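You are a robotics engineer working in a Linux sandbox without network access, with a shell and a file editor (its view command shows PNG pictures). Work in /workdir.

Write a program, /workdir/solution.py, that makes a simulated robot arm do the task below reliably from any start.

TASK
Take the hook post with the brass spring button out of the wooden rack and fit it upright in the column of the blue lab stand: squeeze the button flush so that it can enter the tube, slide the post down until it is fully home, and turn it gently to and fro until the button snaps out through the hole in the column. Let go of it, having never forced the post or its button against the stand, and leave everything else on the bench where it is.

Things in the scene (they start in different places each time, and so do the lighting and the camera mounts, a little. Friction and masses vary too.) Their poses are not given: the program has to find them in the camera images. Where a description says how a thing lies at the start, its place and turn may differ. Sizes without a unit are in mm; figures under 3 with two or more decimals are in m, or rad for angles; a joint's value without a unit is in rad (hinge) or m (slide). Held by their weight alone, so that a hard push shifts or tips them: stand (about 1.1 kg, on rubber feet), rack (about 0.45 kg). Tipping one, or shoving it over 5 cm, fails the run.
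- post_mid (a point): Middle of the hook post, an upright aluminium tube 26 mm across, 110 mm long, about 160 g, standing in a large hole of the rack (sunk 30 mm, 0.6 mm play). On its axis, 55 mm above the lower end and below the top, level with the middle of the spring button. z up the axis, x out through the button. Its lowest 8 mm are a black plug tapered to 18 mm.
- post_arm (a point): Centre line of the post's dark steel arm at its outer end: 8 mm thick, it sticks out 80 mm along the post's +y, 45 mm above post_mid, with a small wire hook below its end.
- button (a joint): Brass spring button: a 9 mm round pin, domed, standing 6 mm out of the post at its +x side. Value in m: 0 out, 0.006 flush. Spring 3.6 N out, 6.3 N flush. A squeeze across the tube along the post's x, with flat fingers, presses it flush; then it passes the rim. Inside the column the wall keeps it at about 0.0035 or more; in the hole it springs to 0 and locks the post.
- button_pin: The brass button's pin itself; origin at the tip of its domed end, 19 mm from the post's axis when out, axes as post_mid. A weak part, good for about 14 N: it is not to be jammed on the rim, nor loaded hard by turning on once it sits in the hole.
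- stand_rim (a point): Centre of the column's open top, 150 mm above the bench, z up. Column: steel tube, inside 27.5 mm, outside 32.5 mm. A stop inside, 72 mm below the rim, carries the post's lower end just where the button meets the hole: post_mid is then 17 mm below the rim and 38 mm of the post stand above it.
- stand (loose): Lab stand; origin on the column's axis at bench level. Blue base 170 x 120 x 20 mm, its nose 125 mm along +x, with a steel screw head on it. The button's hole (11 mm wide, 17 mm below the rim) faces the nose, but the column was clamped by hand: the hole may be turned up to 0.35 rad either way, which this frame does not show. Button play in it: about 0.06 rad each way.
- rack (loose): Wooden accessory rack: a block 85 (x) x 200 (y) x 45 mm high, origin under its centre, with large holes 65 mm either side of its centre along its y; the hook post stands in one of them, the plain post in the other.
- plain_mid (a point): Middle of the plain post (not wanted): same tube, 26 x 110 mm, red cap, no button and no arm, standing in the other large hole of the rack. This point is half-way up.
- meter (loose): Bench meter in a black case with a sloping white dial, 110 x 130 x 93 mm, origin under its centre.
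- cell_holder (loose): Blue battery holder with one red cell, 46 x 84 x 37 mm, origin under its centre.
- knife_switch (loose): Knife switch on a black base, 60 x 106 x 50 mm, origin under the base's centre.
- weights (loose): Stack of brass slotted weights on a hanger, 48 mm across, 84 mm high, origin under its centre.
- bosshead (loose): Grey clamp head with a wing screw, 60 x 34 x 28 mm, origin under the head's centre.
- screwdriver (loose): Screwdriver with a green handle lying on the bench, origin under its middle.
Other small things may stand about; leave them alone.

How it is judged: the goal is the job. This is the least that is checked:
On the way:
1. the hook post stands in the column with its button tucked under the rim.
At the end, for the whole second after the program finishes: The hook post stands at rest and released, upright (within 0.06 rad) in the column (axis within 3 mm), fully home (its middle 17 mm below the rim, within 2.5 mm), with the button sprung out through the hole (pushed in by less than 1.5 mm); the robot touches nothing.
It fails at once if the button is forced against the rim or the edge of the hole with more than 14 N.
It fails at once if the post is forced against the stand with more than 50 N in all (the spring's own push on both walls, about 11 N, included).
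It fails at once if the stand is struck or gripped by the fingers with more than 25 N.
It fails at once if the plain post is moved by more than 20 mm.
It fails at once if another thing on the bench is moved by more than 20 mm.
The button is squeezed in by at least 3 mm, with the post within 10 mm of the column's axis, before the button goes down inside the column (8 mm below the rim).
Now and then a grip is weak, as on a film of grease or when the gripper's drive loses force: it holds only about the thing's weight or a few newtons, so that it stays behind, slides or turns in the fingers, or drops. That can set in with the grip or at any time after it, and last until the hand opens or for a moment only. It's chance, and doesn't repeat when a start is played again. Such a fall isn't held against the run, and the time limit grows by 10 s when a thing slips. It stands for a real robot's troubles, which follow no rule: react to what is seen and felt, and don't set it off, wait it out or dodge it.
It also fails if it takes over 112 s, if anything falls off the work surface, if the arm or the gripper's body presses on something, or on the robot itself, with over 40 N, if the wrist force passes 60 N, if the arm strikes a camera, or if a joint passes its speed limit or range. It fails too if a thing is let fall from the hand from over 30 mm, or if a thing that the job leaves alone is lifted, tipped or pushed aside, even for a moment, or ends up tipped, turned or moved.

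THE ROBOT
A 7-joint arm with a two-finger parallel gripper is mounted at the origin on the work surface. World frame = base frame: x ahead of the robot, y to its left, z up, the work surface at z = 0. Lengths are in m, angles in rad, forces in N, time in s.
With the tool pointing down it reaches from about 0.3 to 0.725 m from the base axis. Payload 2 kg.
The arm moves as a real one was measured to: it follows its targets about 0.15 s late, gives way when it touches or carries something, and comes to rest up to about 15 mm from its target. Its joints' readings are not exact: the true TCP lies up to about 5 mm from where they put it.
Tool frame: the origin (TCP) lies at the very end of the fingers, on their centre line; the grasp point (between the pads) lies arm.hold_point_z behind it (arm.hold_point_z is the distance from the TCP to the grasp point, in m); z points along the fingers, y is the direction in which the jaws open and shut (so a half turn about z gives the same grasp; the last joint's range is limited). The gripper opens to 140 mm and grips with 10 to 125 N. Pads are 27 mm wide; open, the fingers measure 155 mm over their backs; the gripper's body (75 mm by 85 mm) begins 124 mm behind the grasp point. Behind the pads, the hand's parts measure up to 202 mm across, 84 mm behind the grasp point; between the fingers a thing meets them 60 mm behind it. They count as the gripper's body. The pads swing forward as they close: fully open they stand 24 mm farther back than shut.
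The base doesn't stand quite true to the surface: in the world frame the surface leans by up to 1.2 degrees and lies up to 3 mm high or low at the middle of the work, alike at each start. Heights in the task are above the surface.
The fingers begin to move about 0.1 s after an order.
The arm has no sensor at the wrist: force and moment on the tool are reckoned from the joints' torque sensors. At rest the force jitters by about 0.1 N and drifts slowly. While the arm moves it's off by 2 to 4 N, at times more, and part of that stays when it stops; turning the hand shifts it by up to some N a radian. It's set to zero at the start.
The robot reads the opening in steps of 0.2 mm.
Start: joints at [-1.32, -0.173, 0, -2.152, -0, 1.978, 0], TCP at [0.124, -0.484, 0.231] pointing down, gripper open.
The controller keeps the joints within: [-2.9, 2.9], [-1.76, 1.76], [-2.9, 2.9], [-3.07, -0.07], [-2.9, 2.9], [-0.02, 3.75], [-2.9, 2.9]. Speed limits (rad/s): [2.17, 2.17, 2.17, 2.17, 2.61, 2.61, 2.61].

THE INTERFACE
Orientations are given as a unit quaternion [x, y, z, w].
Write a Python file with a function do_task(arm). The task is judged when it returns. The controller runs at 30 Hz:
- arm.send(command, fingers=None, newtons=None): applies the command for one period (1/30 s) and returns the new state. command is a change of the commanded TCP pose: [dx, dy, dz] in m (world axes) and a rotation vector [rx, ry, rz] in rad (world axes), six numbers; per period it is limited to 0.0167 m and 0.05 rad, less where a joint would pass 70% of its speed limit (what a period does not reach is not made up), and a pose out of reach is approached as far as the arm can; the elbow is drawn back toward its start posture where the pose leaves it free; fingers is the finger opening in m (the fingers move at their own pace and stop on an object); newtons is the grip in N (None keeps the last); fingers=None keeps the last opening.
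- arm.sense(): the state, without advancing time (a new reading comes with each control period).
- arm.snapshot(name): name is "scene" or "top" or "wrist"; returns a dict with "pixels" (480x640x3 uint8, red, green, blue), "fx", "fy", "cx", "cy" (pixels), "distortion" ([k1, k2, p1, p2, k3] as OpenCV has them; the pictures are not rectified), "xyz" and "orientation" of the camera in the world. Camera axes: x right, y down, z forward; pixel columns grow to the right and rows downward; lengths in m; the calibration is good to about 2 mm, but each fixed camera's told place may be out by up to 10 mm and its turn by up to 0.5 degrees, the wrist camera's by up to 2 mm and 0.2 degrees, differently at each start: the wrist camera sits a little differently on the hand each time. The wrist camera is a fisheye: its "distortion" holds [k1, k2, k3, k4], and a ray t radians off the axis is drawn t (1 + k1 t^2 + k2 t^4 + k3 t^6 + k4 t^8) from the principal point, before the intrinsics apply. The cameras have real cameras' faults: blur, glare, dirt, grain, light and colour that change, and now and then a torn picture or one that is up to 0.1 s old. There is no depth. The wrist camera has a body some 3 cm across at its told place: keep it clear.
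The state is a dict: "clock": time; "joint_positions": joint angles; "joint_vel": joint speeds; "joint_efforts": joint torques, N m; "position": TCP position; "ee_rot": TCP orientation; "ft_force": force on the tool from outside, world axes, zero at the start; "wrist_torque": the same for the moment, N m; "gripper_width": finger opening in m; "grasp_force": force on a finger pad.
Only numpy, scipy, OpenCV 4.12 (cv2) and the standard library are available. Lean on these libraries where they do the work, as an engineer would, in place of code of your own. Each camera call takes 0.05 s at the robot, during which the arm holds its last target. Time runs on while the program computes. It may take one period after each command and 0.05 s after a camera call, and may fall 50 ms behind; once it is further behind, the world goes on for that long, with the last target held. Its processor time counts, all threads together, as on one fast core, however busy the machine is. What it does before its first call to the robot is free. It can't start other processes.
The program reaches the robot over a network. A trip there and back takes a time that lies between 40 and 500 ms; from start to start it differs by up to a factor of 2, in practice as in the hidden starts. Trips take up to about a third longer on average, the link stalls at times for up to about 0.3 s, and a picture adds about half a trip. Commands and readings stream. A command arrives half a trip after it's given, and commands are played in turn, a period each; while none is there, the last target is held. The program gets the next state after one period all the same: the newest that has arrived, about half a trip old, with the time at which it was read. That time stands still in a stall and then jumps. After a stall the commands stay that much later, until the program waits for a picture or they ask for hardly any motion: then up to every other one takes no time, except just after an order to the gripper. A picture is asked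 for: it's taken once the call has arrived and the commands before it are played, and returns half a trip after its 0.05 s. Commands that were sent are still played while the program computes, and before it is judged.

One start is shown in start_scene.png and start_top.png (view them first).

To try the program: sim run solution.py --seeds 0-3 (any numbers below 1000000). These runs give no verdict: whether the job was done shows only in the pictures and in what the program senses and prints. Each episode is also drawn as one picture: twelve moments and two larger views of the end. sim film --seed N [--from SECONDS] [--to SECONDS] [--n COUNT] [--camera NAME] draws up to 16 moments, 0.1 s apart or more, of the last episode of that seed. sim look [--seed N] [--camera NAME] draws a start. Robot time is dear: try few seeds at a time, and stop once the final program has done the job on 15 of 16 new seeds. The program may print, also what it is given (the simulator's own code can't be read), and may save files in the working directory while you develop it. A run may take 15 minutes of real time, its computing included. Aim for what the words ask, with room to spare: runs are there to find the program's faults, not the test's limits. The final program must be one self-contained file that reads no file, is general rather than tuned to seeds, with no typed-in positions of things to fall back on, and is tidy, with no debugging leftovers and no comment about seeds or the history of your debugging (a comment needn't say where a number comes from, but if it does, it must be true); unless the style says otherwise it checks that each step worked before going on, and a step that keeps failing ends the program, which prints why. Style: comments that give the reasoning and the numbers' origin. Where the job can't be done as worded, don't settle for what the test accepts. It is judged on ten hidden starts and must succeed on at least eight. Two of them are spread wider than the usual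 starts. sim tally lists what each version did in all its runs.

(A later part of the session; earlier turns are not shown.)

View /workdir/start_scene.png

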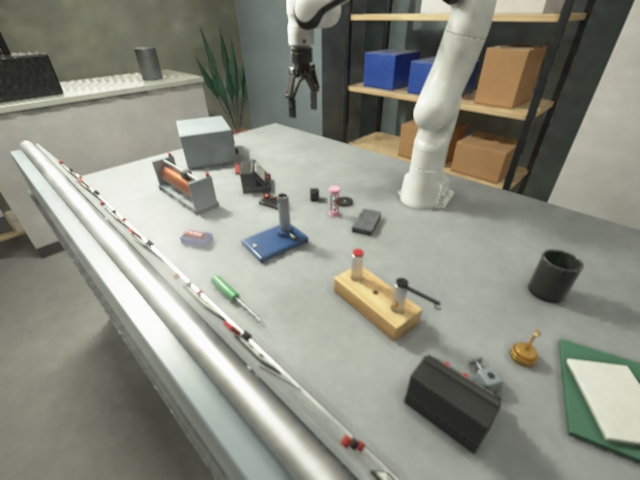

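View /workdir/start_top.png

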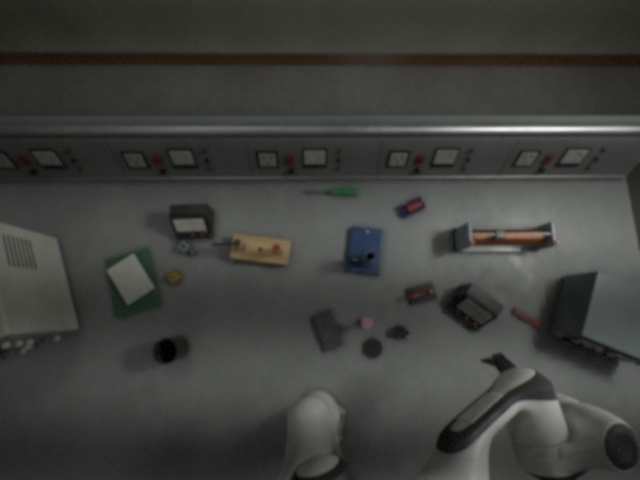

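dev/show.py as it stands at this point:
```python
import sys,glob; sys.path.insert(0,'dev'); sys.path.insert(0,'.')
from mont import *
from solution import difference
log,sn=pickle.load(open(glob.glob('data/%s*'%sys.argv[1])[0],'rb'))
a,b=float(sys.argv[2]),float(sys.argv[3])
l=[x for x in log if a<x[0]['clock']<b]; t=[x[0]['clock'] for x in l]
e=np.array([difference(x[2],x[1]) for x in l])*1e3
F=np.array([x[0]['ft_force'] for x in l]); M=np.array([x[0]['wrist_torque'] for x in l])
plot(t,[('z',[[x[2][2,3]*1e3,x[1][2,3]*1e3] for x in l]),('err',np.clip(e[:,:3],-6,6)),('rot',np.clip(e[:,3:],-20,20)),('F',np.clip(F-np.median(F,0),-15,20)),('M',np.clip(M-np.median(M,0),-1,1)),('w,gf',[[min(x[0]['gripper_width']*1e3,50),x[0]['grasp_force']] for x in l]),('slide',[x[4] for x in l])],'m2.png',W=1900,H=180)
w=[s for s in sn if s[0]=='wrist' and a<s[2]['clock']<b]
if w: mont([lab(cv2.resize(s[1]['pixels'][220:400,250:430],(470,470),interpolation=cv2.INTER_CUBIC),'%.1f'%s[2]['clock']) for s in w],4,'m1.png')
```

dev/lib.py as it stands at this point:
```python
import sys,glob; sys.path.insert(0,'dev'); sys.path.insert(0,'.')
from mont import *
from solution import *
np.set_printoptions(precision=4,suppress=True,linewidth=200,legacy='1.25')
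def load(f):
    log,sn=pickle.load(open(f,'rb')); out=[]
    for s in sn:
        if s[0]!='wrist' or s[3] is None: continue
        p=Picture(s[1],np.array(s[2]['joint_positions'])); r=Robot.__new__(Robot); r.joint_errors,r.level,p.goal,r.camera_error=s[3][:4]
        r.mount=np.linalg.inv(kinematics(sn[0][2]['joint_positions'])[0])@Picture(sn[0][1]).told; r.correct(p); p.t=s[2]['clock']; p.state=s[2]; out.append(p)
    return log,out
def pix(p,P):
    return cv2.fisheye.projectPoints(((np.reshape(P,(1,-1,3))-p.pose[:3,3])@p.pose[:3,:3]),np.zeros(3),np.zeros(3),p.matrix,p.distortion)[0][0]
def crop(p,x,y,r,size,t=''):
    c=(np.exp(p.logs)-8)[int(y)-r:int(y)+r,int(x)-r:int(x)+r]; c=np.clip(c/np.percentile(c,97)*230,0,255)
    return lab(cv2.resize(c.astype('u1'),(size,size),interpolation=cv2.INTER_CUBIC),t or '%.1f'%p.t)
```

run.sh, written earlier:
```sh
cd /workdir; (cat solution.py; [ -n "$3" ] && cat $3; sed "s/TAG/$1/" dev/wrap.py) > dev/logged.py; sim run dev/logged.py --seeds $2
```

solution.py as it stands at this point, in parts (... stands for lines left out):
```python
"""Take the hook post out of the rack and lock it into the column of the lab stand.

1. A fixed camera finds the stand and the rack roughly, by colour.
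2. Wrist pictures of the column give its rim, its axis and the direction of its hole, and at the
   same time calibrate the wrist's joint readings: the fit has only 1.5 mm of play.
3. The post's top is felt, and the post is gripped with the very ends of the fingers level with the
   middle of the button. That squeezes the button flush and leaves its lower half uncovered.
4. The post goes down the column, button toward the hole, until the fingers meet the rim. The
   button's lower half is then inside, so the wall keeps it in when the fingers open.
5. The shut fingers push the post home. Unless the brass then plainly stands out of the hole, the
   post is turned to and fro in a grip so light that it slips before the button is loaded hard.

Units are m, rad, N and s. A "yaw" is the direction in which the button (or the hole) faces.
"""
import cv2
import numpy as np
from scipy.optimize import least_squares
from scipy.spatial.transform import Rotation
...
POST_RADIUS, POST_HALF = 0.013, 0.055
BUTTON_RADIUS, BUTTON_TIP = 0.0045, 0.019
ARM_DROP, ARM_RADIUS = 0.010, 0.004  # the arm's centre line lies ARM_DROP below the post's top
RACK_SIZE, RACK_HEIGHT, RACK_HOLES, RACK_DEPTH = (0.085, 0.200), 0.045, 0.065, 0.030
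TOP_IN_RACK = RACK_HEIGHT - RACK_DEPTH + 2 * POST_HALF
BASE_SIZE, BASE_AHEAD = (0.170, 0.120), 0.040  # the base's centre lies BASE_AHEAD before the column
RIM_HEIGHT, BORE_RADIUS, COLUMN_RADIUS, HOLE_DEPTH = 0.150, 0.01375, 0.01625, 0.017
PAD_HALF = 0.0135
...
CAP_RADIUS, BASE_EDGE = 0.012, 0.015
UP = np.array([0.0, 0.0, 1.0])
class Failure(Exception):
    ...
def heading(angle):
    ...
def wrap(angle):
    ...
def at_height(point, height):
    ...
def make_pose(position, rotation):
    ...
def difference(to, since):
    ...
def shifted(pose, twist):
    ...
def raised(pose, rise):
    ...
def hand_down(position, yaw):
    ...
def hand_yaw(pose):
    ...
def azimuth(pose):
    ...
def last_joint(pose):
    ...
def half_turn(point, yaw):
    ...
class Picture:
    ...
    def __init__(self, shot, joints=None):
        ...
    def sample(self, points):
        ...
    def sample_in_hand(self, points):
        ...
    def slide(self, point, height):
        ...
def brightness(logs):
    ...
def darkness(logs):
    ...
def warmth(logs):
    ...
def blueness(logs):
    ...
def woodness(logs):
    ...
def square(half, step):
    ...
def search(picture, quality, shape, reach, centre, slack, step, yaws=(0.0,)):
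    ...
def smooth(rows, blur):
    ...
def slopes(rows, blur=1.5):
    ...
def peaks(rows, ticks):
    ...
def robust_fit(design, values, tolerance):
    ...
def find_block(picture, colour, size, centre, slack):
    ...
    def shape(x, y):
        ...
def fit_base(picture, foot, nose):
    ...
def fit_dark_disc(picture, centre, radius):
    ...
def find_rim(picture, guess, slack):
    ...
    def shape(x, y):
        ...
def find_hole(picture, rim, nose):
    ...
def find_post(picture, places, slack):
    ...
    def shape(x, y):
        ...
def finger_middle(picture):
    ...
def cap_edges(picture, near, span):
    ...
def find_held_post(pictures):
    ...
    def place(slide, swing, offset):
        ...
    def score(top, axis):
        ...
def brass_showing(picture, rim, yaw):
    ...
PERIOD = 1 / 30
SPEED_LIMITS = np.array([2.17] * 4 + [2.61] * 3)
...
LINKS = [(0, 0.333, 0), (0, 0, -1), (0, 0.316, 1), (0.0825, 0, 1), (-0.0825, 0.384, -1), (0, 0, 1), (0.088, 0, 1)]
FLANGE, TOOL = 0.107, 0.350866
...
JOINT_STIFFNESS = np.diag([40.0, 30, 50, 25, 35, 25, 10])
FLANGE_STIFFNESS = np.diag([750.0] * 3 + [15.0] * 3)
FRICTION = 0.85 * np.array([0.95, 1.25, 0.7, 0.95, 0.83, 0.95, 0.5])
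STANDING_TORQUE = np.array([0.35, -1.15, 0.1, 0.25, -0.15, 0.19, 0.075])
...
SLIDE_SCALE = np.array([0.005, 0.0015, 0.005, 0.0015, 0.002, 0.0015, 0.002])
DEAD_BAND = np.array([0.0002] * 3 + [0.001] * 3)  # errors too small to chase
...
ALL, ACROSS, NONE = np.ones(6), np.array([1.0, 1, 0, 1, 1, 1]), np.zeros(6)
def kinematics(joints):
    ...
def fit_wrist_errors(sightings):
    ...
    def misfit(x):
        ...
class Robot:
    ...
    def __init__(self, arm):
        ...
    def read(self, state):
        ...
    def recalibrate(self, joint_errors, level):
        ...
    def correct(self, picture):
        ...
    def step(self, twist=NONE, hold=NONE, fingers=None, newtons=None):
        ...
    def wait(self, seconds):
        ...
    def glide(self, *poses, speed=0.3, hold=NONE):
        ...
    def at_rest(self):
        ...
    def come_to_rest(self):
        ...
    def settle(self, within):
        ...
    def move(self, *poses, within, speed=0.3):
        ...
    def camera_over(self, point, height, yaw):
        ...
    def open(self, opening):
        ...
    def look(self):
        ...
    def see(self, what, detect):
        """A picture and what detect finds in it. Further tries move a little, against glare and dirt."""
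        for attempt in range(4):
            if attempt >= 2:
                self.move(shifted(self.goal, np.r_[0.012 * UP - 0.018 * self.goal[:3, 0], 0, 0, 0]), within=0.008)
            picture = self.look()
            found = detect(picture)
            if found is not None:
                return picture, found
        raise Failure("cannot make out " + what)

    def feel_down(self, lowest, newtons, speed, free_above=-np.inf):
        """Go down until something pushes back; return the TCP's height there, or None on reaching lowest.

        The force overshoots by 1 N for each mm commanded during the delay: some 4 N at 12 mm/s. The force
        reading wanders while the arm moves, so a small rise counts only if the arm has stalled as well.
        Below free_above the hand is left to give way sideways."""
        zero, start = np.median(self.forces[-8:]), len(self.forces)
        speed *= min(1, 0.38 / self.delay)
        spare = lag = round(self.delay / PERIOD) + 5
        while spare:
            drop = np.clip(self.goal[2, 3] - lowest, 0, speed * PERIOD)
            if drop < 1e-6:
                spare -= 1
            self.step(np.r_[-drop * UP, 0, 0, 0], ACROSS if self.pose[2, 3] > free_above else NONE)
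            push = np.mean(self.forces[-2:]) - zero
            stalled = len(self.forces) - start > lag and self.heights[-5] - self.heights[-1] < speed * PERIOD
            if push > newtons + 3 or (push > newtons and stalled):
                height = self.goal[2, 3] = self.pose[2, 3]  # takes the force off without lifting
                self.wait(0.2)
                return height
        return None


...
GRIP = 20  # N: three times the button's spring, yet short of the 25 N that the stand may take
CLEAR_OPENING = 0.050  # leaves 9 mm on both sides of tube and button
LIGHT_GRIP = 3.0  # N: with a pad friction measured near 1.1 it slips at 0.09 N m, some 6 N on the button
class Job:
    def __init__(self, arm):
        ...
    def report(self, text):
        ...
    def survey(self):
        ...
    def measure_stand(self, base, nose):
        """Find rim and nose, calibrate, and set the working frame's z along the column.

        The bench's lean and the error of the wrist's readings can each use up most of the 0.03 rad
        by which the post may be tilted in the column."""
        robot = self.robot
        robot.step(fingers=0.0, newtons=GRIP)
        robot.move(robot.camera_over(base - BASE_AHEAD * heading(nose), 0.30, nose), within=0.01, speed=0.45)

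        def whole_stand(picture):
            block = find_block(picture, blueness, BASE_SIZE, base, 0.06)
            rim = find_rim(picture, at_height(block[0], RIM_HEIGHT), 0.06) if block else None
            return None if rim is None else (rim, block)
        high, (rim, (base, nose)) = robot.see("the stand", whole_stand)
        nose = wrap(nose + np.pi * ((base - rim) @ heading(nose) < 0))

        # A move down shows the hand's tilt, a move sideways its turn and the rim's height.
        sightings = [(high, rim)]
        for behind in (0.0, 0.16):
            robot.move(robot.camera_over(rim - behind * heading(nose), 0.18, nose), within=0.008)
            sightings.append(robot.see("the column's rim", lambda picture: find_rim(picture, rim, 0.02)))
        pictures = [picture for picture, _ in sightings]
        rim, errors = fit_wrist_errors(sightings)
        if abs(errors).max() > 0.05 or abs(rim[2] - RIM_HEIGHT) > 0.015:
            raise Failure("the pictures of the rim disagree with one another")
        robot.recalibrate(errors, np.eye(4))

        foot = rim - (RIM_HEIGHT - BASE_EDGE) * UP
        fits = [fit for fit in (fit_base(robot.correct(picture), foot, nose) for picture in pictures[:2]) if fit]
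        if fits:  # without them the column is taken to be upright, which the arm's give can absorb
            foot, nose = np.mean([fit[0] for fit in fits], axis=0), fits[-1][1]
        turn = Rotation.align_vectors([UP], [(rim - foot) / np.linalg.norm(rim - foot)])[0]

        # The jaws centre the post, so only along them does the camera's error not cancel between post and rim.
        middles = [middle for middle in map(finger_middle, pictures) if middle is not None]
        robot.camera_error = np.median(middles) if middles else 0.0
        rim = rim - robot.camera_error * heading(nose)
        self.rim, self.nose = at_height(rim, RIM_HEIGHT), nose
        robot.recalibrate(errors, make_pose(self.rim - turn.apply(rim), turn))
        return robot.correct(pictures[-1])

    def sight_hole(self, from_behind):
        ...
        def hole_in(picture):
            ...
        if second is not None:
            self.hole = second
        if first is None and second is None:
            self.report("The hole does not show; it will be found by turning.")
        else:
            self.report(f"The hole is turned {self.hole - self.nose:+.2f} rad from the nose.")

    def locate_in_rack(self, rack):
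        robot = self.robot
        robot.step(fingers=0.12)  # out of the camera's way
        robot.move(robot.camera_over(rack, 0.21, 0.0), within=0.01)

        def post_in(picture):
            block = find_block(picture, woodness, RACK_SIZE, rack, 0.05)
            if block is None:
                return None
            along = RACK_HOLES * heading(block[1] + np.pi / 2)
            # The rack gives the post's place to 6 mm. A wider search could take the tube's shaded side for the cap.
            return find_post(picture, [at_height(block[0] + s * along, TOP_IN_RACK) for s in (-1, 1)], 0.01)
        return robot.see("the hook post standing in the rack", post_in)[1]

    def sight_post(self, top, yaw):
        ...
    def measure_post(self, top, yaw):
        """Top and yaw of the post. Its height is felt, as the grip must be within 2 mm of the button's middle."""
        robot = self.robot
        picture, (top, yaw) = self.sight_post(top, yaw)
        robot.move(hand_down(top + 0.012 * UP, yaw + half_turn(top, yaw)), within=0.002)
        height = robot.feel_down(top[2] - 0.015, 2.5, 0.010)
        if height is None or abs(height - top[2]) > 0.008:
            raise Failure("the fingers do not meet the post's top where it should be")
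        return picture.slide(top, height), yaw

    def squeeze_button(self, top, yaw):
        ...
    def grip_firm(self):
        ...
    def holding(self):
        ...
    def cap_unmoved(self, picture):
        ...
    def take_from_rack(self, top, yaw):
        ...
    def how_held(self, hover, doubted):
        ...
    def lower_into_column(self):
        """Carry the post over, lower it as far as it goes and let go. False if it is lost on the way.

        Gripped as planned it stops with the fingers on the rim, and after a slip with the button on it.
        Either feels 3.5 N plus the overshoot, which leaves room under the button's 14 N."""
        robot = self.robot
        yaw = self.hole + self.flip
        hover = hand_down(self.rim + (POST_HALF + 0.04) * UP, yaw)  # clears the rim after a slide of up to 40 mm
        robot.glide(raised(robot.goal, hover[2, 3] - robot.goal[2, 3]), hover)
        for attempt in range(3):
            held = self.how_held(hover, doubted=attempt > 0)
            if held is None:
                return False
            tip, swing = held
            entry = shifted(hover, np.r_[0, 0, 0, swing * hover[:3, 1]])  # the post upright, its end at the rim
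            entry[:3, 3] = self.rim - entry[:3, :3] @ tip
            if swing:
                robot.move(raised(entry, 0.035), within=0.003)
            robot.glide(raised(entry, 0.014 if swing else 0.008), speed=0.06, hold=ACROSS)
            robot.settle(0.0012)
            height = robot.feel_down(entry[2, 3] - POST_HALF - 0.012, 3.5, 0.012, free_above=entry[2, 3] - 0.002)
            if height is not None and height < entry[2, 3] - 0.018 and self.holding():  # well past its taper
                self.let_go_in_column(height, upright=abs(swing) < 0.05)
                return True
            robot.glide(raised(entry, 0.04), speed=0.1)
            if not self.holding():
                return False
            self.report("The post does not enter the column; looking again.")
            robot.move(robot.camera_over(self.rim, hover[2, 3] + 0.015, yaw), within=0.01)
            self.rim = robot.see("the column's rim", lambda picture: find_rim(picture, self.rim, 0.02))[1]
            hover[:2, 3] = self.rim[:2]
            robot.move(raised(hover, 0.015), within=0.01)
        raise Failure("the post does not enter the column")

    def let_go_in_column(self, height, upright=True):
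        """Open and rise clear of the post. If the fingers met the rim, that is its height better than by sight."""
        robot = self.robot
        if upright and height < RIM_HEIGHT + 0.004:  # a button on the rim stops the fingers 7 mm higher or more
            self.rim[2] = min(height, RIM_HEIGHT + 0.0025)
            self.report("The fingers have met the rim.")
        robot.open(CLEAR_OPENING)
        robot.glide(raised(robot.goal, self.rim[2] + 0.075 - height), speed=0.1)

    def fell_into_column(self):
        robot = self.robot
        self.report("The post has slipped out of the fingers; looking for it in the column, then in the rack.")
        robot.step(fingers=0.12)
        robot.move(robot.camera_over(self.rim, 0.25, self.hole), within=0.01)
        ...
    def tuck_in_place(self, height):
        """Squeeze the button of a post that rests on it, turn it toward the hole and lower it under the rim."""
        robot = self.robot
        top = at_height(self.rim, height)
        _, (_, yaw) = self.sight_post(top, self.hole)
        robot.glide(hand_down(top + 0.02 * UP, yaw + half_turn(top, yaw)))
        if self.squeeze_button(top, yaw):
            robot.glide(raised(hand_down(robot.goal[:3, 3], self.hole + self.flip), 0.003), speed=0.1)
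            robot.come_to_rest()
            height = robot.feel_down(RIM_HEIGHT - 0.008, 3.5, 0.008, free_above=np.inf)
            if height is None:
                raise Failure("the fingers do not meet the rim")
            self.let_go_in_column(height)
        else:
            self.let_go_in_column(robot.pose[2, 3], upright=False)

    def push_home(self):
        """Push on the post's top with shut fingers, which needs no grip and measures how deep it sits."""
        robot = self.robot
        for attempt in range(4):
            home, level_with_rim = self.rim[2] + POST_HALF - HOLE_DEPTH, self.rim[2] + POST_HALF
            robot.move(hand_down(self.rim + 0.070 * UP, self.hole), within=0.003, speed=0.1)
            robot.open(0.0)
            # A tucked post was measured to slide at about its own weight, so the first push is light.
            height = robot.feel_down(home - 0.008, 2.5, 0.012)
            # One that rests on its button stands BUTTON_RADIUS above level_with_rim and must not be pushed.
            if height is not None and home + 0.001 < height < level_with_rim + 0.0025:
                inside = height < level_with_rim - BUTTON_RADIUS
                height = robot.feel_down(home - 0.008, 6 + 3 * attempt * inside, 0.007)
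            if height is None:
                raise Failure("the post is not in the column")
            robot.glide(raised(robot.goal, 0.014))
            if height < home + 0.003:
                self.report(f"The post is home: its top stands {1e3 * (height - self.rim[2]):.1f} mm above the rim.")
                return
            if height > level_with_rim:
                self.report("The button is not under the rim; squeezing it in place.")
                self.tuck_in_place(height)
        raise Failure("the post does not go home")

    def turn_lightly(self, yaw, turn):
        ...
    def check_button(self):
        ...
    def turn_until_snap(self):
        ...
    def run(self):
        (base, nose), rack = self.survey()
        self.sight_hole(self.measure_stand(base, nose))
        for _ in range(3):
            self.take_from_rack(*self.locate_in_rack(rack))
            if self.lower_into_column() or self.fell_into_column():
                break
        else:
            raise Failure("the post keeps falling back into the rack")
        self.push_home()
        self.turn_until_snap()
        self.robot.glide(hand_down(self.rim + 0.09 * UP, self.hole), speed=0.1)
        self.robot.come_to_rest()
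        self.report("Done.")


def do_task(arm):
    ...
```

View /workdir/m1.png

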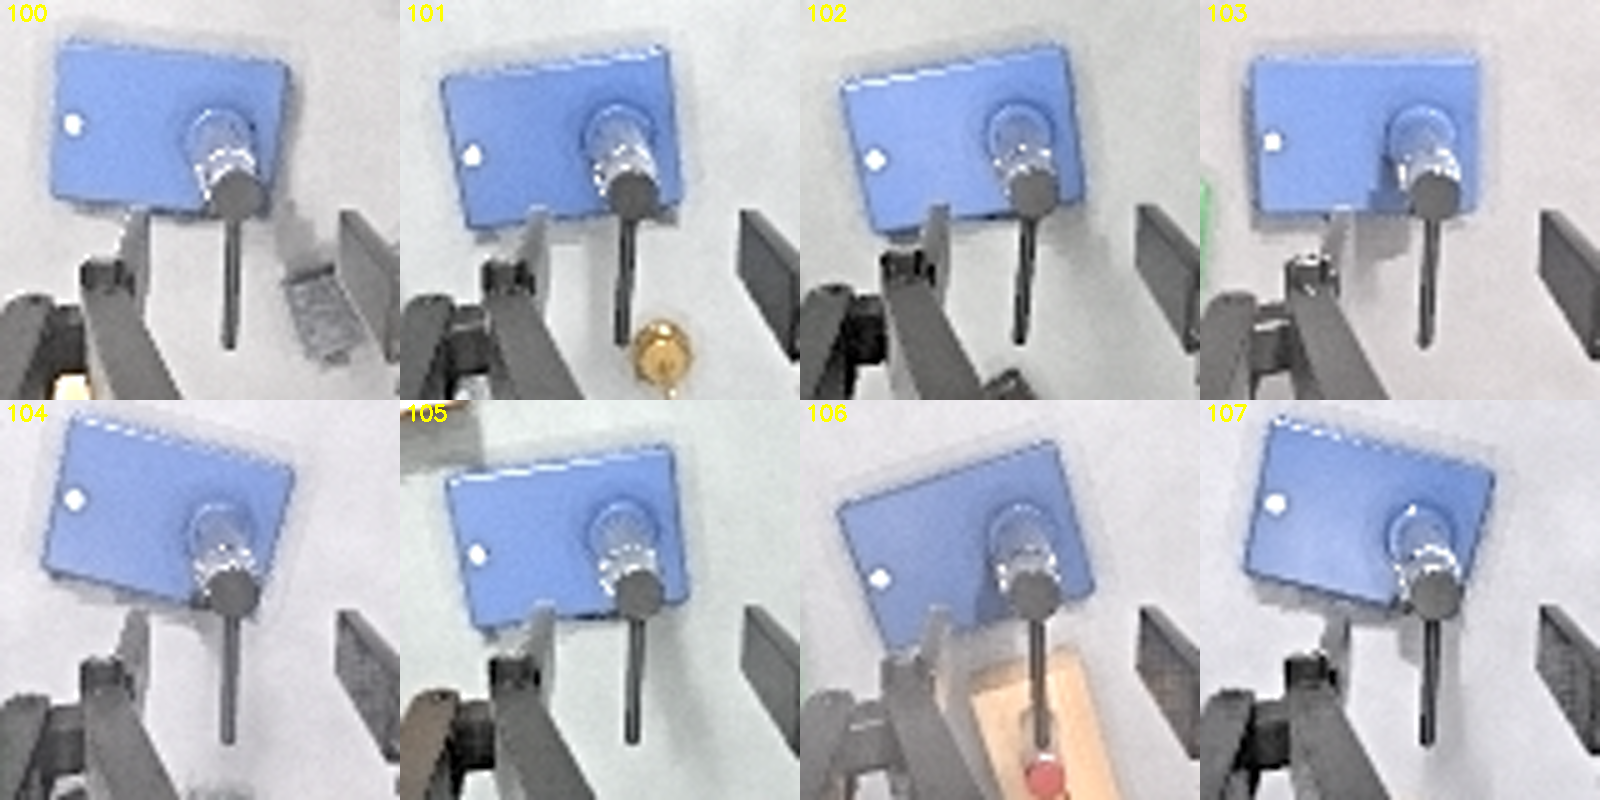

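```bash
cd /workdir && sim run solution.py --seeds 108-111; sim run solution.py --seeds 112-115
```

```text
seed 108: ran (50.28 s, 0.23 s of it while the program computed)
  peaks (forces smoothed over 0.04 s; joint_speed as a share of its limit): {'wrist_N': 5.16, 'joint_speed': 0.29}
  printed:
     10.9 s  The hole is turned +0.08 rad from the nose.
     28.0 s  The post is held with its button flush.
     39.5 s  The fingers have met the rim.
     46.4 s  The post is home: its top stands 38.2 mm above the rim.
     47.6 s  The button has snapped out through the hole (brass 0.31).
     48.8 s  Done.
seed 109: ran (54.77 s, 0.23 s of it while the program computed)
  peaks (forces smoothed over 0.04 s; joint_speed as a share of its limit): {'wrist_N': 8.31, 'joint_speed': 0.37}
  printed:
     12.0 s  The hole is turned +0.34 rad from the nose.
     29.0 s  The post is held with its button flush.
     42.0 s  The fingers have met the rim.
     50.4 s  The post is home: its top stands 38.1 mm above the rim.
     51.9 s  The button has snapped out through the hole (brass 0.21).
     53.3 s  Done.
seed 110: ran (66.3 s, 0.3 s of it while the program computed)
  peaks (forces smoothed over 0.04 s; joint_speed as a share of its limit): {'wrist_N': 5.42, 'joint_speed': 0.34}
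  printed:
     11.0 s  The hole is turned -0.18 rad from the nose.
     29.5 s  The grip does not hold; taking the post again.
     44.6 s  The post is held with its button flush.
     55.3 s  The fingers have met the rim.
     62.4 s  The post is home: its top stands 38.0 mm above the rim.
     63.6 s  The button has snapped out through the hole (brass 0.26).
     64.8 s  Done.
seed 111: ran (49.03 s, 0.23 s of it while the program computed)
  peaks (forces smoothed over 0.04 s; joint_speed as a share of its limit): {'wrist_N': 4.59, 'joint_speed': 0.36}
  printed:
     11.6 s  The hole is turned -0.20 rad from the nose.
     27.4 s  The post is held with its button flush.
     38.3 s  The fingers have met the rim.
     45.2 s  The post is home: its top stands 38.1 mm above the rim.
     46.4 s  The button has snapped out through the hole (brass 0.39).
     47.6 s  Done.
seed 108 drawn, picture: /workdir/pics/film_40_108.png
seed 109 drawn, picture: /workdir/pics/film_40_109.png
seed 110 drawn, picture: /workdir/pics/film_40_110.png
seed 111 drawn, picture: /workdir/pics/film_40_111.png
4 run
seed 112: ran (55.31 s, 0.24 s of it while the program computed)
  peaks (forces smoothed over 0.04 s; joint_speed as a share of its limit): {'wrist_N': 6.87, 'joint_speed': 0.45}
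  printed:
     12.0 s  The hole is turned +0.18 rad from the nose.
     31.1 s  The post is held with its button flush.
     43.6 s  The fingers have met the rim.
     51.0 s  The post is home: its top stands 38.2 mm above the rim.
     52.5 s  The button has snapped out through the hole (brass 0.38).
     53.8 s  Done.
seed 113: ran (50.18 s, 0.3 s of it while the program computed)
  peaks (forces smoothed over 0.04 s; joint_speed as a share of its limit): {'wrist_N': 6.38, 'joint_speed': 0.35}
  printed:
     11.8 s  The hole is turned -0.11 rad from the nose.
     27.8 s  The post is held with its button flush.
     38.9 s  The fingers have met the rim.
     46.1 s  The post is home: its top stands 38.0 mm above the rim.
     47.5 s  The button has snapped out through the hole (brass 0.37).
     48.7 s  Done.
seed 114: ran (51.64 s, 0.31 s of it while the program computed)
  peaks (forces smoothed over 0.04 s; joint_speed as a share of its limit): {'wrist_N': 5.85, 'joint_speed': 0.35}
  printed:
     11.9 s  The hole is turned -0.26 rad from the nose.
     28.3 s  The post is held with its button flush.
     39.8 s  The fingers have met the rim.
     47.4 s  The post is home: its top stands 38.3 mm above the rim.
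     48.9 s  The button has snapped out through the hole (brass 0.25).
     50.1 s  Done.
seed 115: ran (49.74 s, 0.25 s of it while the program computed)
  peaks (forces smoothed over 0.04 s; joint_speed as a share of its limit): {'wrist_N': 8.92, 'joint_speed': 0.43}
  printed:
     11.6 s  The hole is turned -0.05 rad from the nose.
     27.9 s  The post is held with its button flush.
    Stopped: the post is not in the column
seed 112 drawn, picture: /workdir/pics/film_44_112.png
seed 113 drawn, picture: /workdir/pics/film_44_113.png
seed 114 drawn, picture: /workdir/pics/film_44_114.png
seed 115 drawn, picture: /workdir/pics/film_44_115.png
4 run
```

```bash
cd /workdir && sim film --seed 115 --from 27 --to 42 --n 16 --camera wrist; sim film --seed 115 --from 27 --to 42 --n 16 --camera scene; sim tally | tail -3
```

View /workdir/pics/film_44_115.png

```text
picture: /workdir/pics/part_2_115.png
picture: /workdir/pics/part_3_115.png
version 15, dev/logged.py: 1 runs, on seeds 44; peak wrist force 8 N, highest fall 12 mm, largest shift of a thing to be left alone 3 mm
version 16, dev/logged.py: 1 runs, on seeds 14; peak wrist force 6 N, highest fall 0 mm, largest shift of a thing to be left alone 0 mm
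version 17, solution.py as it stands: 17 runs, on seeds 32,100-115; peak wrist force 9 N, highest fall 1 mm, largest shift of a thing to be left alone 1 mm
```

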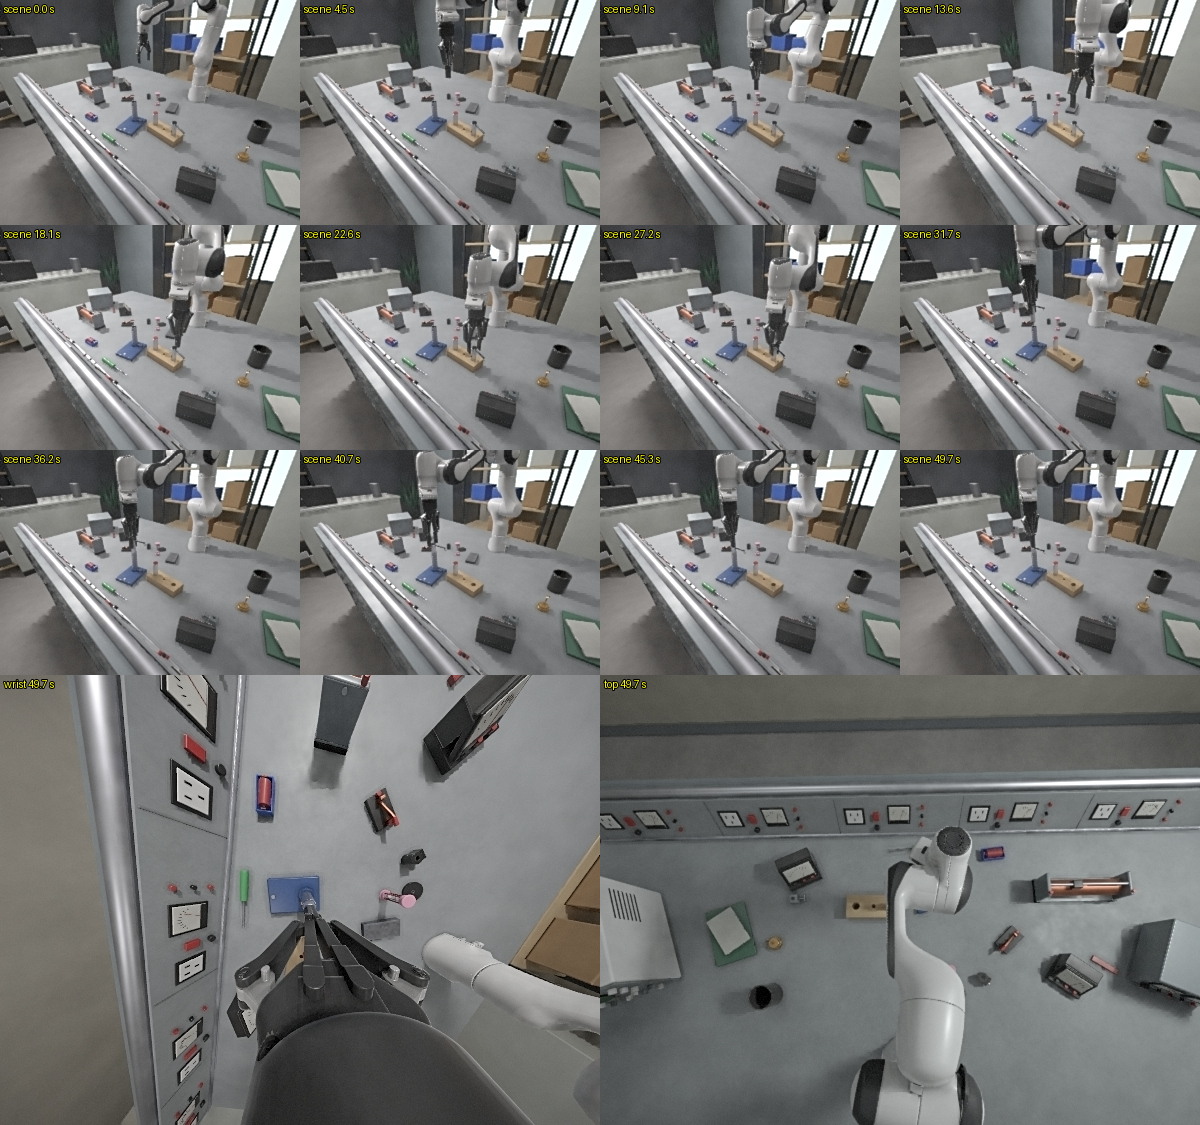

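View /workdir/pics/part_2_115.png

```bash
cd /workdir && bash dev/run.sh q 115
```

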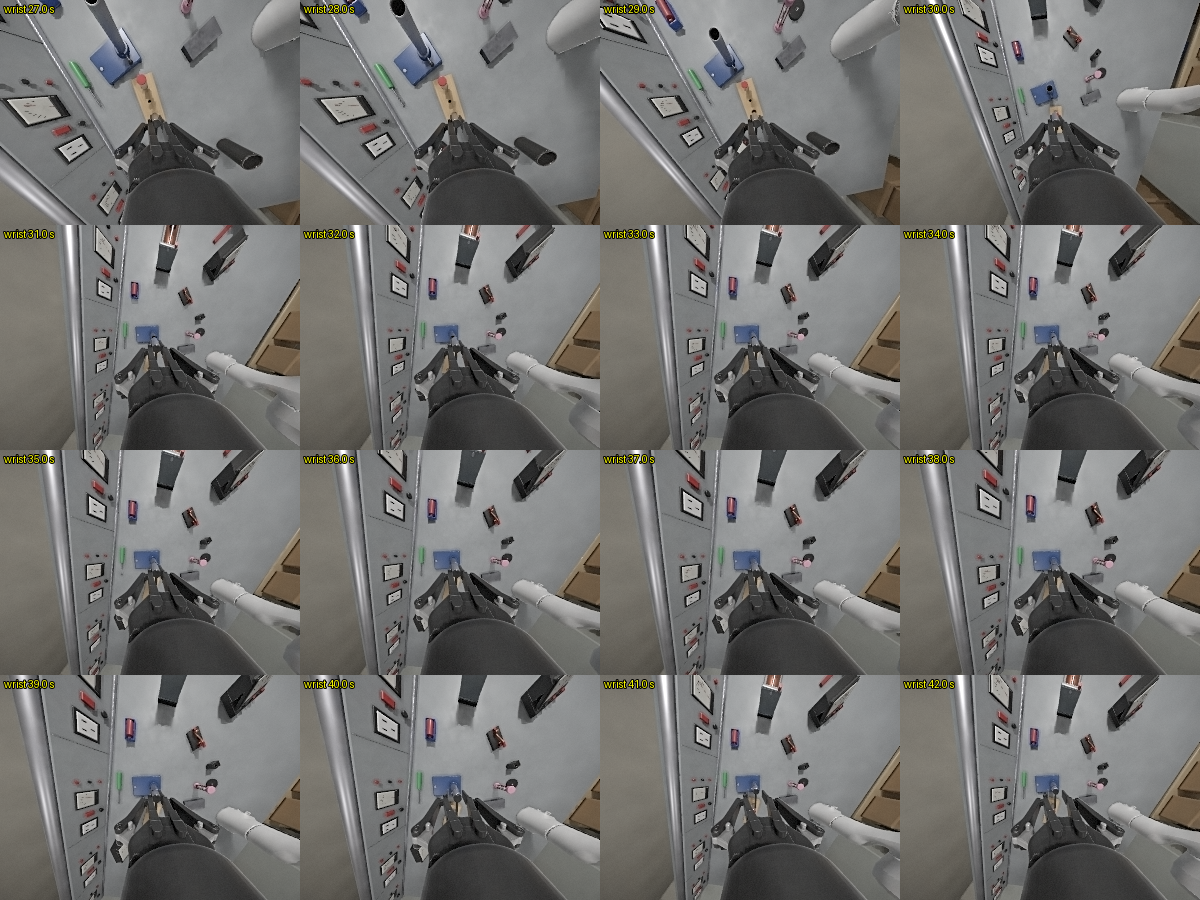

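```text
seed 115: ran (49.74 s, 0.28 s of it while the program computed)
  peaks (forces smoothed over 0.04 s; joint_speed as a share of its limit): {'wrist_N': 9.2, 'joint_speed': 0.43}
  printed:
     11.7 s  The hole is turned -0.05 rad from the nose.
     28.0 s  The post is held with its button flush.
    Stopped: the post is not in the column
    saved rq_8073
seed 115 drawn, picture: /workdir/pics/film_45_115.png
1 run
```

```bash
cd /workdir && python3 dev/show.py rq_ 31 50; python3 - <<'E'
import sys; sys.path.insert(0,'dev')
from lib import *
log,P=load('data/rq_8073.pkl')
for st,g,p,tr,sl in log[::3]:
    if 37<st['clock']<40.5 or st['clock']>44: print('%.2f goal %.1f z %.1f  F %s w %.1f trimz %.1f'%(st['clock'],g[2,3]*1e3,p[2,3]*1e3,np.round(st['ft_force'],1),st['gripper_width']*1e3,tr[2]*1e3))
E
```

View /workdir/m2.png

```text
37.10 goal 169.9 z 174.9  F [ 4.2  0.1 -0.4] w 25.4 trimz 2.3
37.21 goal 168.8 z 173.7  F [ 4.1  0.  -0.6] w 25.4 trimz 2.3
37.30 goal 167.7 z 172.7  F [ 3.9 -0.  -0.3] w 25.4 trimz 2.3
37.40 goal 166.5 z 171.5  F [ 3.8 -0.3 -0.8] w 25.4 trimz 2.3
37.51 goal 165.4 z 170.4  F [ 3.9 -0.3 -0.5] w 25.4 trimz 2.3
37.61 goal 164.3 z 169.2  F [ 3.9  0.  -0.6] w 25.4 trimz 2.3
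37.71 goal 163.2 z 168.1  F [ 3.8 -0.1 -0.1] w 25.4 trimz 2.3
37.80 goal 162.0 z 167.1  F [ 3.8  0.3 -0.2] w 25.4 trimz 2.3
37.90 goal 160.9 z 165.9  F [ 4.   0.3 -0.1] w 25.4 trimz 2.3
38.00 goal 159.8 z 164.8  F [ 4.  0. -0.] w 25.4 trimz 2.3
38.11 goal 158.7 z 163.7  F [ 3.9 -0.5 -0.2] w 25.4 trimz 2.3
38.20 goal 157.5 z 162.6  F [ 4.  -0.4  0. ] w 25.4 trimz 2.3
38.31 goal 156.4 z 161.5  F [ 3.8 -0.2 -0.3] w 25.4 trimz 2.3
38.41 goal 155.3 z 160.3  F [3.8 0.2 0. ] w 25.4 trimz 2.3
38.50 goal 154.2 z 159.2  F [4.  0.2 0. ] w 25.4 trimz 2.3
38.60 goal 153.0 z 158.0  F [4.2 0.2 0. ] w 25.4 trimz 2.3
38.70 goal 151.9 z 156.9  F [4.4 0.5 0.4] w 25.4 trimz 2.3
38.80 goal 150.8 z 155.7  F [4.5 0.9 0.5] w 25.4 trimz 2.3
38.90 goal 149.7 z 154.7  F [3.7 0.9 4.1] w 25.4 trimz 2.3
39.00 goal 148.5 z 154.4  F [3.4 0.8 3.7] w 25.4 trimz 2.3
39.11 goal 154.4 z 154.4  F [3.5 0.7 4. ] w 25.4 trimz 2.3
39.21 goal 154.4 z 154.3  F [3.4 0.7 4.9] w 25.4 trimz 2.3
39.30 goal 154.4 z 154.3  F [3.2 0.8 5.8] w 25.4 trimz 2.3
39.41 goal 154.4 z 154.4  F [3.5 0.5 2.1] w 25.4 trimz 2.3
39.50 goal 154.4 z 154.4  F [3.4 0.4 2.1] w 25.4 trimz 2.3
39.61 goal 154.4 z 154.5  F [4.4 1.  1.6] w 47.6 trimz 2.3
39.70 goal 154.4 z 154.6  F [4.6 1.  1.4] w 50.0 trimz 2.3
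39.81 goal 155.0 z 154.6  F [4.6 0.7 1.2] w 50.0 trimz 2.3
39.91 goal 157.1 z 154.6  F [4.4 0.7 1. ] w 50.0 trimz 2.3
40.00 goal 161.7 z 154.6  F [4.3 0.8 0.9] w 50.0 trimz 2.3
40.11 goal 168.9 z 154.9  F [4.5 1.  0.9] w 50.0 trimz 2.3
40.20 goal 178.0 z 156.5  F [5.6 0.3 0.9] w 50.0 trimz 2.3
40.31 goal 188.0 z 159.0  F [4.8 0.2 0.6] w 50.0 trimz 2.3
40.41 goal 198.1 z 164.3  F [4.2 0.2 0.2] w 50.0 trimz 2.3
44.11 goal 200.1 z 207.6  F [5.5 1.3 1.4] w 0.0 trimz 2.3
44.20 goal 199.0 z 206.7  F [6.  1.2 1.5] w 0.0 trimz 2.3
44.30 goal 197.9 z 205.5  F [5.9 1.3 1.5] w 0.0 trimz 2.3
44.41 goal 196.8 z 204.4  F [6.2 1.5 1.7] w 0.0 trimz 2.3
44.51 goal 195.6 z 203.3  F [6.5 1.3 1.7] w 0.0 trimz 2.3
44.60 goal 194.5 z 202.1  F [6.7 1.4 1.7] w 0.0 trimz 2.3
44.70 goal 193.4 z 201.1  F [6.9 1.3 2. ] w 0.0 trimz 2.3
44.81 goal 192.3 z 199.9  F [6.8 1.2 1.7] w 0.0 trimz 2.3
44.90 goal 191.1 z 198.8  F [6.9 1.  2. ] w 0.0 trimz 2.3
45.00 goal 190.0 z 197.4  F [6.2 0.8 0.9] w 0.0 trimz 2.3
45.10 goal 188.9 z 195.7  F [6.4 0.9 0.9] w 0.0 trimz 2.3
45.21 goal 187.8 z 194.4  F [6.  0.8 0.3] w 0.0 trimz 2.3
45.30 goal 186.6 z 193.3  F [5.9 0.5 0.3] w 0.0 trimz 2.3
45.40 goal 185.5 z 192.5  F [5.8 0.4 1.7] w -0.0 trimz 2.3
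45.50 goal 184.4 z 192.5  F [5.6 0.5 2.6] w -0.0 trimz 2.3
45.60 goal 192.5 z 192.5  F [5.5 0.4 4. ] w 0.0 trimz 2.3
45.71 goal 192.5 z 192.4  F [5.3 0.5 5.3] w 0.0 trimz 2.3
45.81 goal 192.2 z 192.4  F [5.2 0.6 6.4] w 0.0 trimz 2.3
45.91 goal 191.6 z 192.4  F [5.4 0.3 1.5] w 0.0 trimz 2.3
46.01 goal 190.9 z 192.8  F [5.3 0.4 0.6] w 0.0 trimz 2.3
46.11 goal 190.3 z 192.8  F [5.2 0.4 0.6] w 0.0 trimz 2.3
46.21 goal 189.6 z 192.8  F [5.3 0.4 0.6] w 0.0 trimz 2.3
46.30 goal 189.0 z 192.8  F [5.3 0.5 0.7] w 0.0 trimz 2.3
46.40 goal 188.3 z 192.8  F [5.3 0.5 0.7] w 0.0 trimz 2.3
46.50 goal 187.7 z 192.7  F [5.3 0.6 1.2] w 0.0 trimz 2.3
46.61 goal 187.0 z 192.7  F [5.2 0.7 1.7] w 0.0 trimz 2.3
46.70 goal 186.3 z 192.6  F [5.3 0.8 2.1] w 0.0 trimz 2.3
46.80 goal 185.7 z 192.6  F [5.3 0.8 2.7] w 0.0 trimz 2.3
46.91 goal 185.0 z 192.6  F [5.2 1.  3.4] w 0.0 trimz 2.3
47.01 goal 184.4 z 192.5  F [5.1 0.9 4. ] w 0.0 trimz 2.3
47.11 goal 183.7 z 192.5  F [5.1 1.  4.4] w 0.0 trimz 2.3
47.21 goal 183.1 z 192.5  F [5.1 1.1 5. ] w 0.0 trimz 2.3
47.30 goal 182.4 z 192.4  F [5.1 1.1 5.6] w 0.0 trimz 2.3
47.41 goal 181.7 z 192.4  F [5.1 1.1 6.2] w 0.0 trimz 2.3
47.51 goal 181.1 z 192.4  F [5.1 1.1 6.8] w 0.0 trimz 2.3
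47.60 goal 180.4 z 192.3  F [5.2 1.1 7.3] w 0.0 trimz 2.3
47.70 goal 180.0 z 192.3  F [5.  1.1 7.8] w 0.0 trimz 2.3
47.81 goal 180.0 z 192.3  F [5.  1.1 8.6] w 0.0 trimz 2.3
47.90 goal 180.0 z 192.3  F [5.  1.1 9.2] w 0.0 trimz 2.3
48.00 goal 180.0 z 192.3  F [5.1 1.1 9.6] w 0.0 trimz 2.3
48.11 goal 180.0 z 192.3  F [5.1 1.1 9.5] w 0.0 trimz 2.3
48.20 goal 180.0 z 192.3  F [5.  1.1 9.5] w 0.0 trimz 2.3
```

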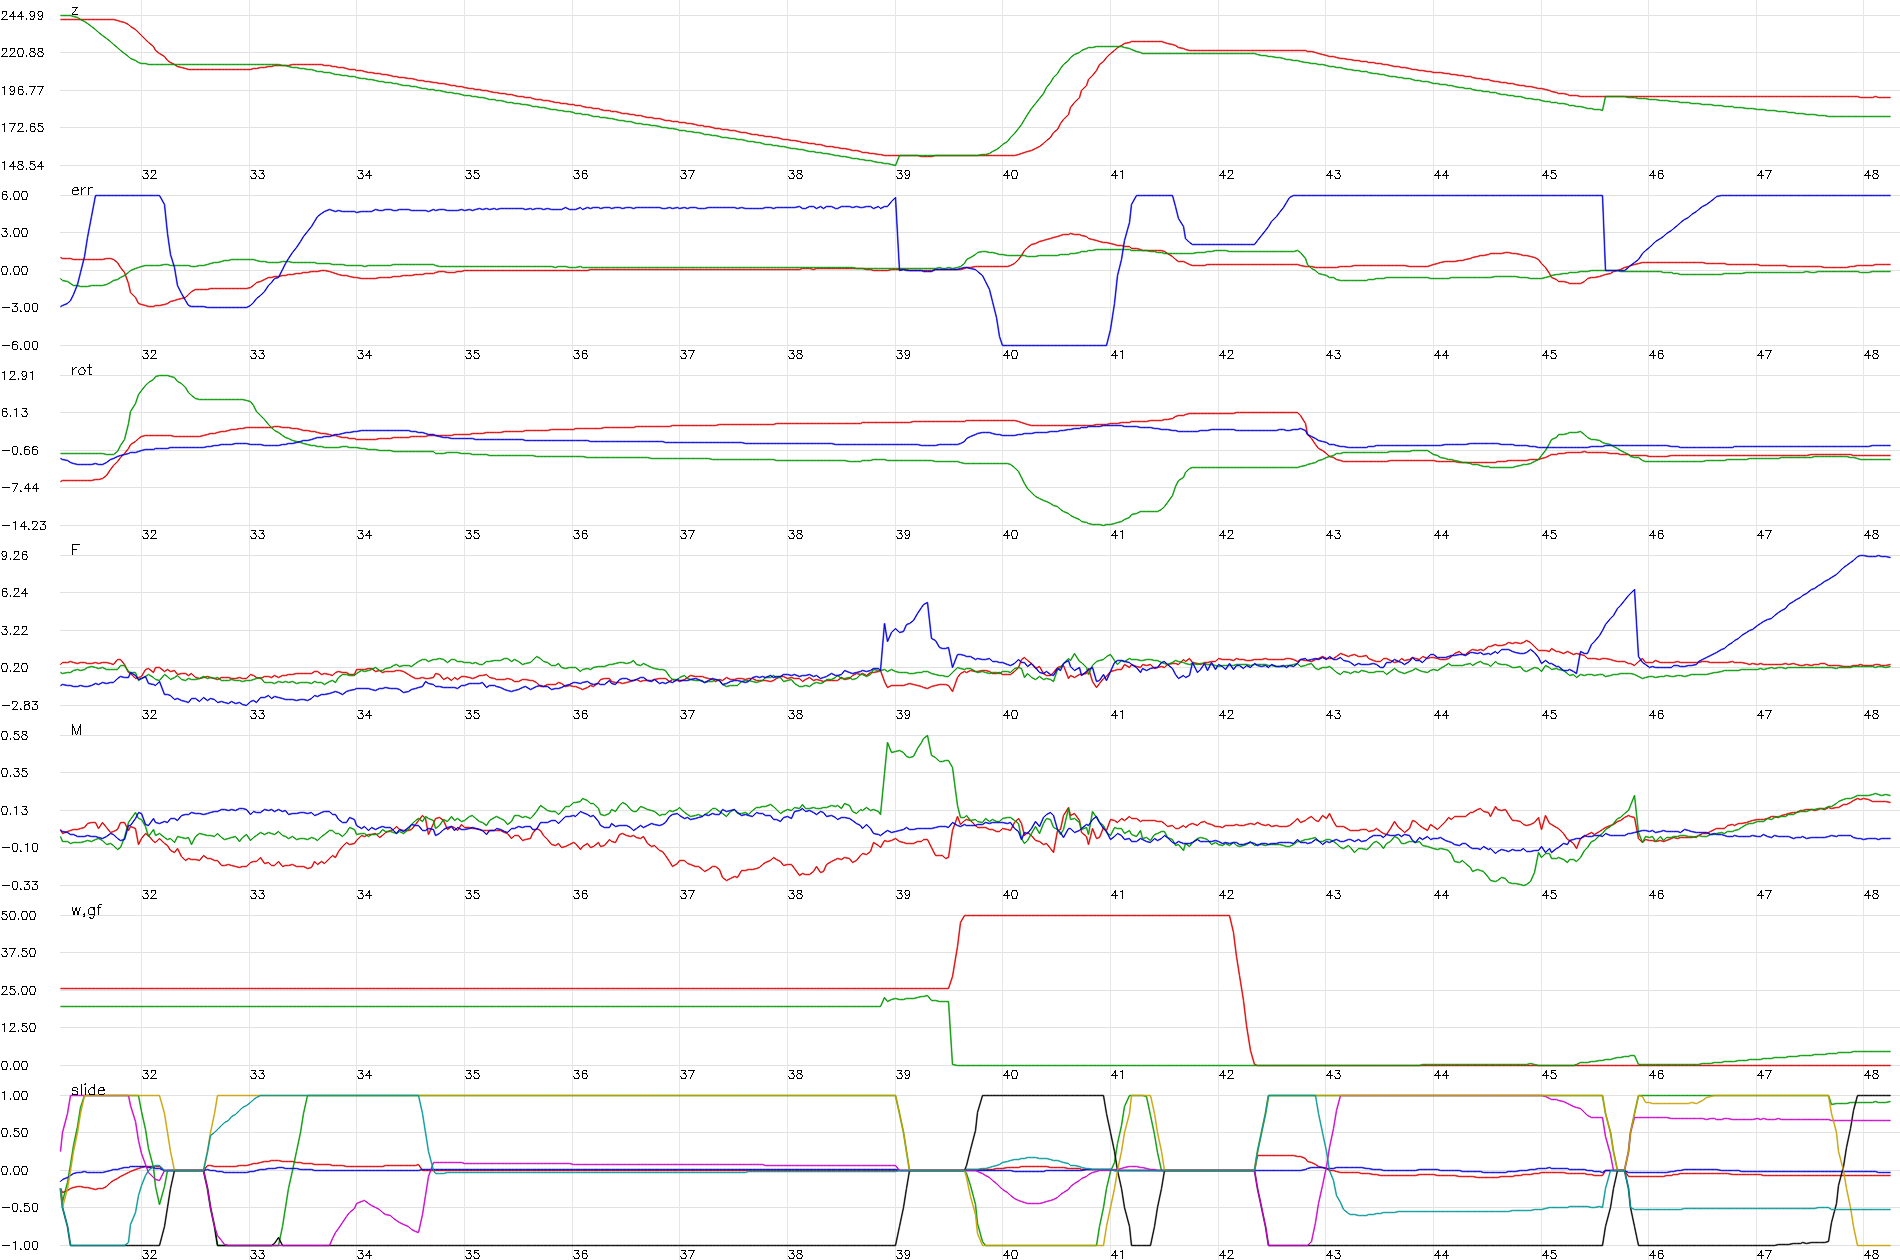

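```bash
cd /workdir && python3 - <<'E'
s=open('solution.py').read()
def rep(a,b):
    global s
    assert s.count(a)==1,a
    s=s.replace(a,b)
rep("""   same time calibrate the wrist's joint readings: the fit has only 1.5 mm of play.
3. The post's top is felt, and the post is gripped with the very ends of the fingers level with the
   middle of the button. That squeezes the button flush and leaves its lower half uncovered.
""","""   same time calibrate the wrist's joint readings: the fit has only 1.5 mm of play.
3. The heights of the rim and the post's top are felt, and the post is gripped with the very ends of
   the fingers level with the middle of the button. That squeezes the button flush and leaves its
   lower half uncovered.
""")
rep("""                self.wait(0.2)
                return height
""","""                self.wait(self.delay + 0.2)  # until the overshoot has left the readings that give the next zero
                return height
""")
rep("""    def locate_in_rack(self, rack):
""","""    def touch(self, what, point, yaw):
        \"\"\"The height at which the shut fingers meet a top that should lie at point.\"\"\"
        self.robot.move(hand_down(point + 0.015 * UP, yaw), within=0.002)
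        height = self.robot.feel_down(point[2] - 0.018, 2.5, 0.012)
        if height is None or abs(height - point[2]) > 0.010:
            raise Failure(f"the fingers do not meet {what} where it should be")
        return height

    def feel_rim(self):
        \"\"\"Set the working frame's height by touch. By sight it was measured to be up to 4.4 mm out, too
        much to tell whether the post is home, or whether its button is on the rim or under it.\"\"\"
        robot = self.robot
        wall = self.rim + (BORE_RADIUS + COLUMN_RADIUS) / 2 * heading(self.nose + np.pi / 2)  # under both fingers
        height = self.touch("the rim", wall, self.nose)
        robot.recalibrate(robot.joint_errors, raised(robot.level, RIM_HEIGHT - height))
        robot.glide(raised(robot.goal, 0.03))

    def locate_in_rack(self, rack):
""")
rep("""        robot = self.robot
        picture, (top, yaw) = self.sight_post(top, yaw)
        robot.move(hand_down(top + 0.012 * UP, yaw + half_turn(top, yaw)), within=0.002)
        height = robot.feel_down(top[2] - 0.015, 2.5, 0.010)
        if height is None or abs(height - top[2]) > 0.008:
            raise Failure("the fingers do not meet the post's top where it should be")
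        return picture.slide(top, height), yaw
""","""        picture, (top, yaw) = self.sight_post(top, yaw)
        height = self.touch("the post's top", top, yaw + half_turn(top, yaw))
        return picture.slide(top, height), yaw
""")
rep("""                self.let_go_in_column(height, upright=abs(swing) < 0.05)
""","""                self.let_go_in_column()
""")
rep("""    def let_go_in_column(self, height, upright=True):
        \"\"\"Open and rise clear of the post. If the fingers met the rim, that is its height better than by sight.\"\"\"
        robot = self.robot
        if upright and height < RIM_HEIGHT + 0.004:  # a button on the rim stops the fingers 7 mm higher or more
            self.rim[2] = min(height, RIM_HEIGHT + 0.0025)
            self.report("The fingers have met the rim.")
        robot.open(CLEAR_OPENING)
        robot.glide(raised(robot.goal, self.rim[2] + 0.075 - height), speed=0.1)
""","""    def let_go_in_column(self):
        \"\"\"Open and rise clear of the post. Whether its button is under the rim shows in push_home().\"\"\"
        robot = self.robot
        above = robot.pose[2, 3] - RIM_HEIGHT
        self.report(f"Letting go with the fingers' ends {1e3 * above:+.1f} mm from the rim.")
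        robot.open(CLEAR_OPENING)
        robot.glide(raised(robot.goal, 0.075 - above), speed=0.1)
""")
rep("""            height = robot.feel_down(RIM_HEIGHT - 0.008, 3.5, 0.008, free_above=np.inf)
            if height is None:
                raise Failure("the fingers do not meet the rim")
            self.let_go_in_column(height)
        else:
            self.let_go_in_column(robot.pose[2, 3], upright=False)
""","""            if robot.feel_down(RIM_HEIGHT - 0.012, 3.5, 0.008, free_above=np.inf) is None:
                raise Failure("the fingers do not meet the rim")
        self.let_go_in_column()
""")
rep("""        for attempt in range(4):
            home, level_with_rim = self.rim[2] + POST_HALF - HOLE_DEPTH, self.rim[2] + POST_HALF
""","""        home, level_with_rim = RIM_HEIGHT + POST_HALF - HOLE_DEPTH, RIM_HEIGHT + POST_HALF
        lowest = home - 0.025  # the arm gives way by about 1 mm for each N
        for attempt in range(4):
""")
rep("robot.feel_down(home - 0.008, 2.5, 0.012)","robot.feel_down(lowest, 2.5, 0.012)")
rep("robot.feel_down(home - 0.008, 6 + 3","robot.feel_down(lowest, 6 + 3")
rep("if height < home + 0.003:","if height < home + 0.002:")
rep("{1e3 * (height - self.rim[2]):.1f}","{1e3 * (height - RIM_HEIGHT):.1f}")
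rep("""        self.sight_hole(self.measure_stand(base, nose))
""","""        self.sight_hole(self.measure_stand(base, nose))
        self.feel_rim()
""")
open('solution.py','w').write(s)
E
awk 'length>120' solution.py; python3 -m pyflakes solution.py 2>/dev/null; cat dev/stay.py dev/slip.py; bash dev/run.sh s 115
```

```text

_g=Robot.glide; _n=[0]
def g(self,*p,**k):
    if k.get('speed')==0.06 and not _n[0]:
        _n[0]=1; self.step(fingers=.034); self.wait(.3); _g(self,*p,**k); self.come_to_rest(); self.step(fingers=0.); self.wait(.3); return
    _g(self,*p,**k)
Robot.glide=g
_f=Robot.feel_down
def f(self,lowest,newtons,speed,free_above=-np.inf):
    if newtons==3.5 and _n[0]==1:
        _n[0]=2; self.step(fingers=.04); self.wait(.5); self.step(fingers=0.); self.wait(.1)
    return _f(self,lowest,newtons,speed,free_above)
Robot.feel_down=f

_t=Job.take_from_rack
def t(self,top,yaw):
    r=self.robot; top,yaw=self.measure_post(top,yaw); self.cap=np.array([-.0015,-.0015]); self.flip=0.
    s,th=((.02,.3) if top[1]>0 else (.008,.06))
    r.glide(hand_down(top+.01*UP,yaw)); r.open(.056)
    H=hand_down(top,yaw); H=shifted(H,np.r_[0,0,0,th*heading(yaw)]); H[:3,3]=top-(POST_HALF-s-.008)*UP+.008*H[:3,2]
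    r.glide(raised(H,.06-s)); r.move(H,within=.0012,speed=.08); r.open(.033); r.step(fingers=0,newtons=20); r.wait(.6)
    tip=(top-.11*UP-r.pose[:3,3])@r.pose[:3,:3]; u=UP@r.pose[:3,:3]; print('TRUTH',tip,np.arctan2(u[0],-u[2]))
    r.glide(raised(H,.03),speed=.06,hold=ACROSS)
Job.take_from_rack=t
seed 115: ran (57.73 s, 0.34 s of it while the program computed)
  peaks (forces smoothed over 0.04 s; joint_speed as a share of its limit): {'wrist_N': 6.5, 'joint_speed': 0.43}
  printed:
     11.7 s  The hole is turned -0.05 rad from the nose.
     33.6 s  The post is held with its button flush.
     45.7 s  Letting go with the fingers' ends +0.1 mm from the rim.
     53.5 s  The post is home: its top stands 38.1 mm above the rim.
     54.9 s  The button has snapped out through the hole (brass 0.44).
     56.2 s  Done.
    saved rs_8073
seed 115 drawn, picture: /workdir/pics/film_46_115.png
1 run
```

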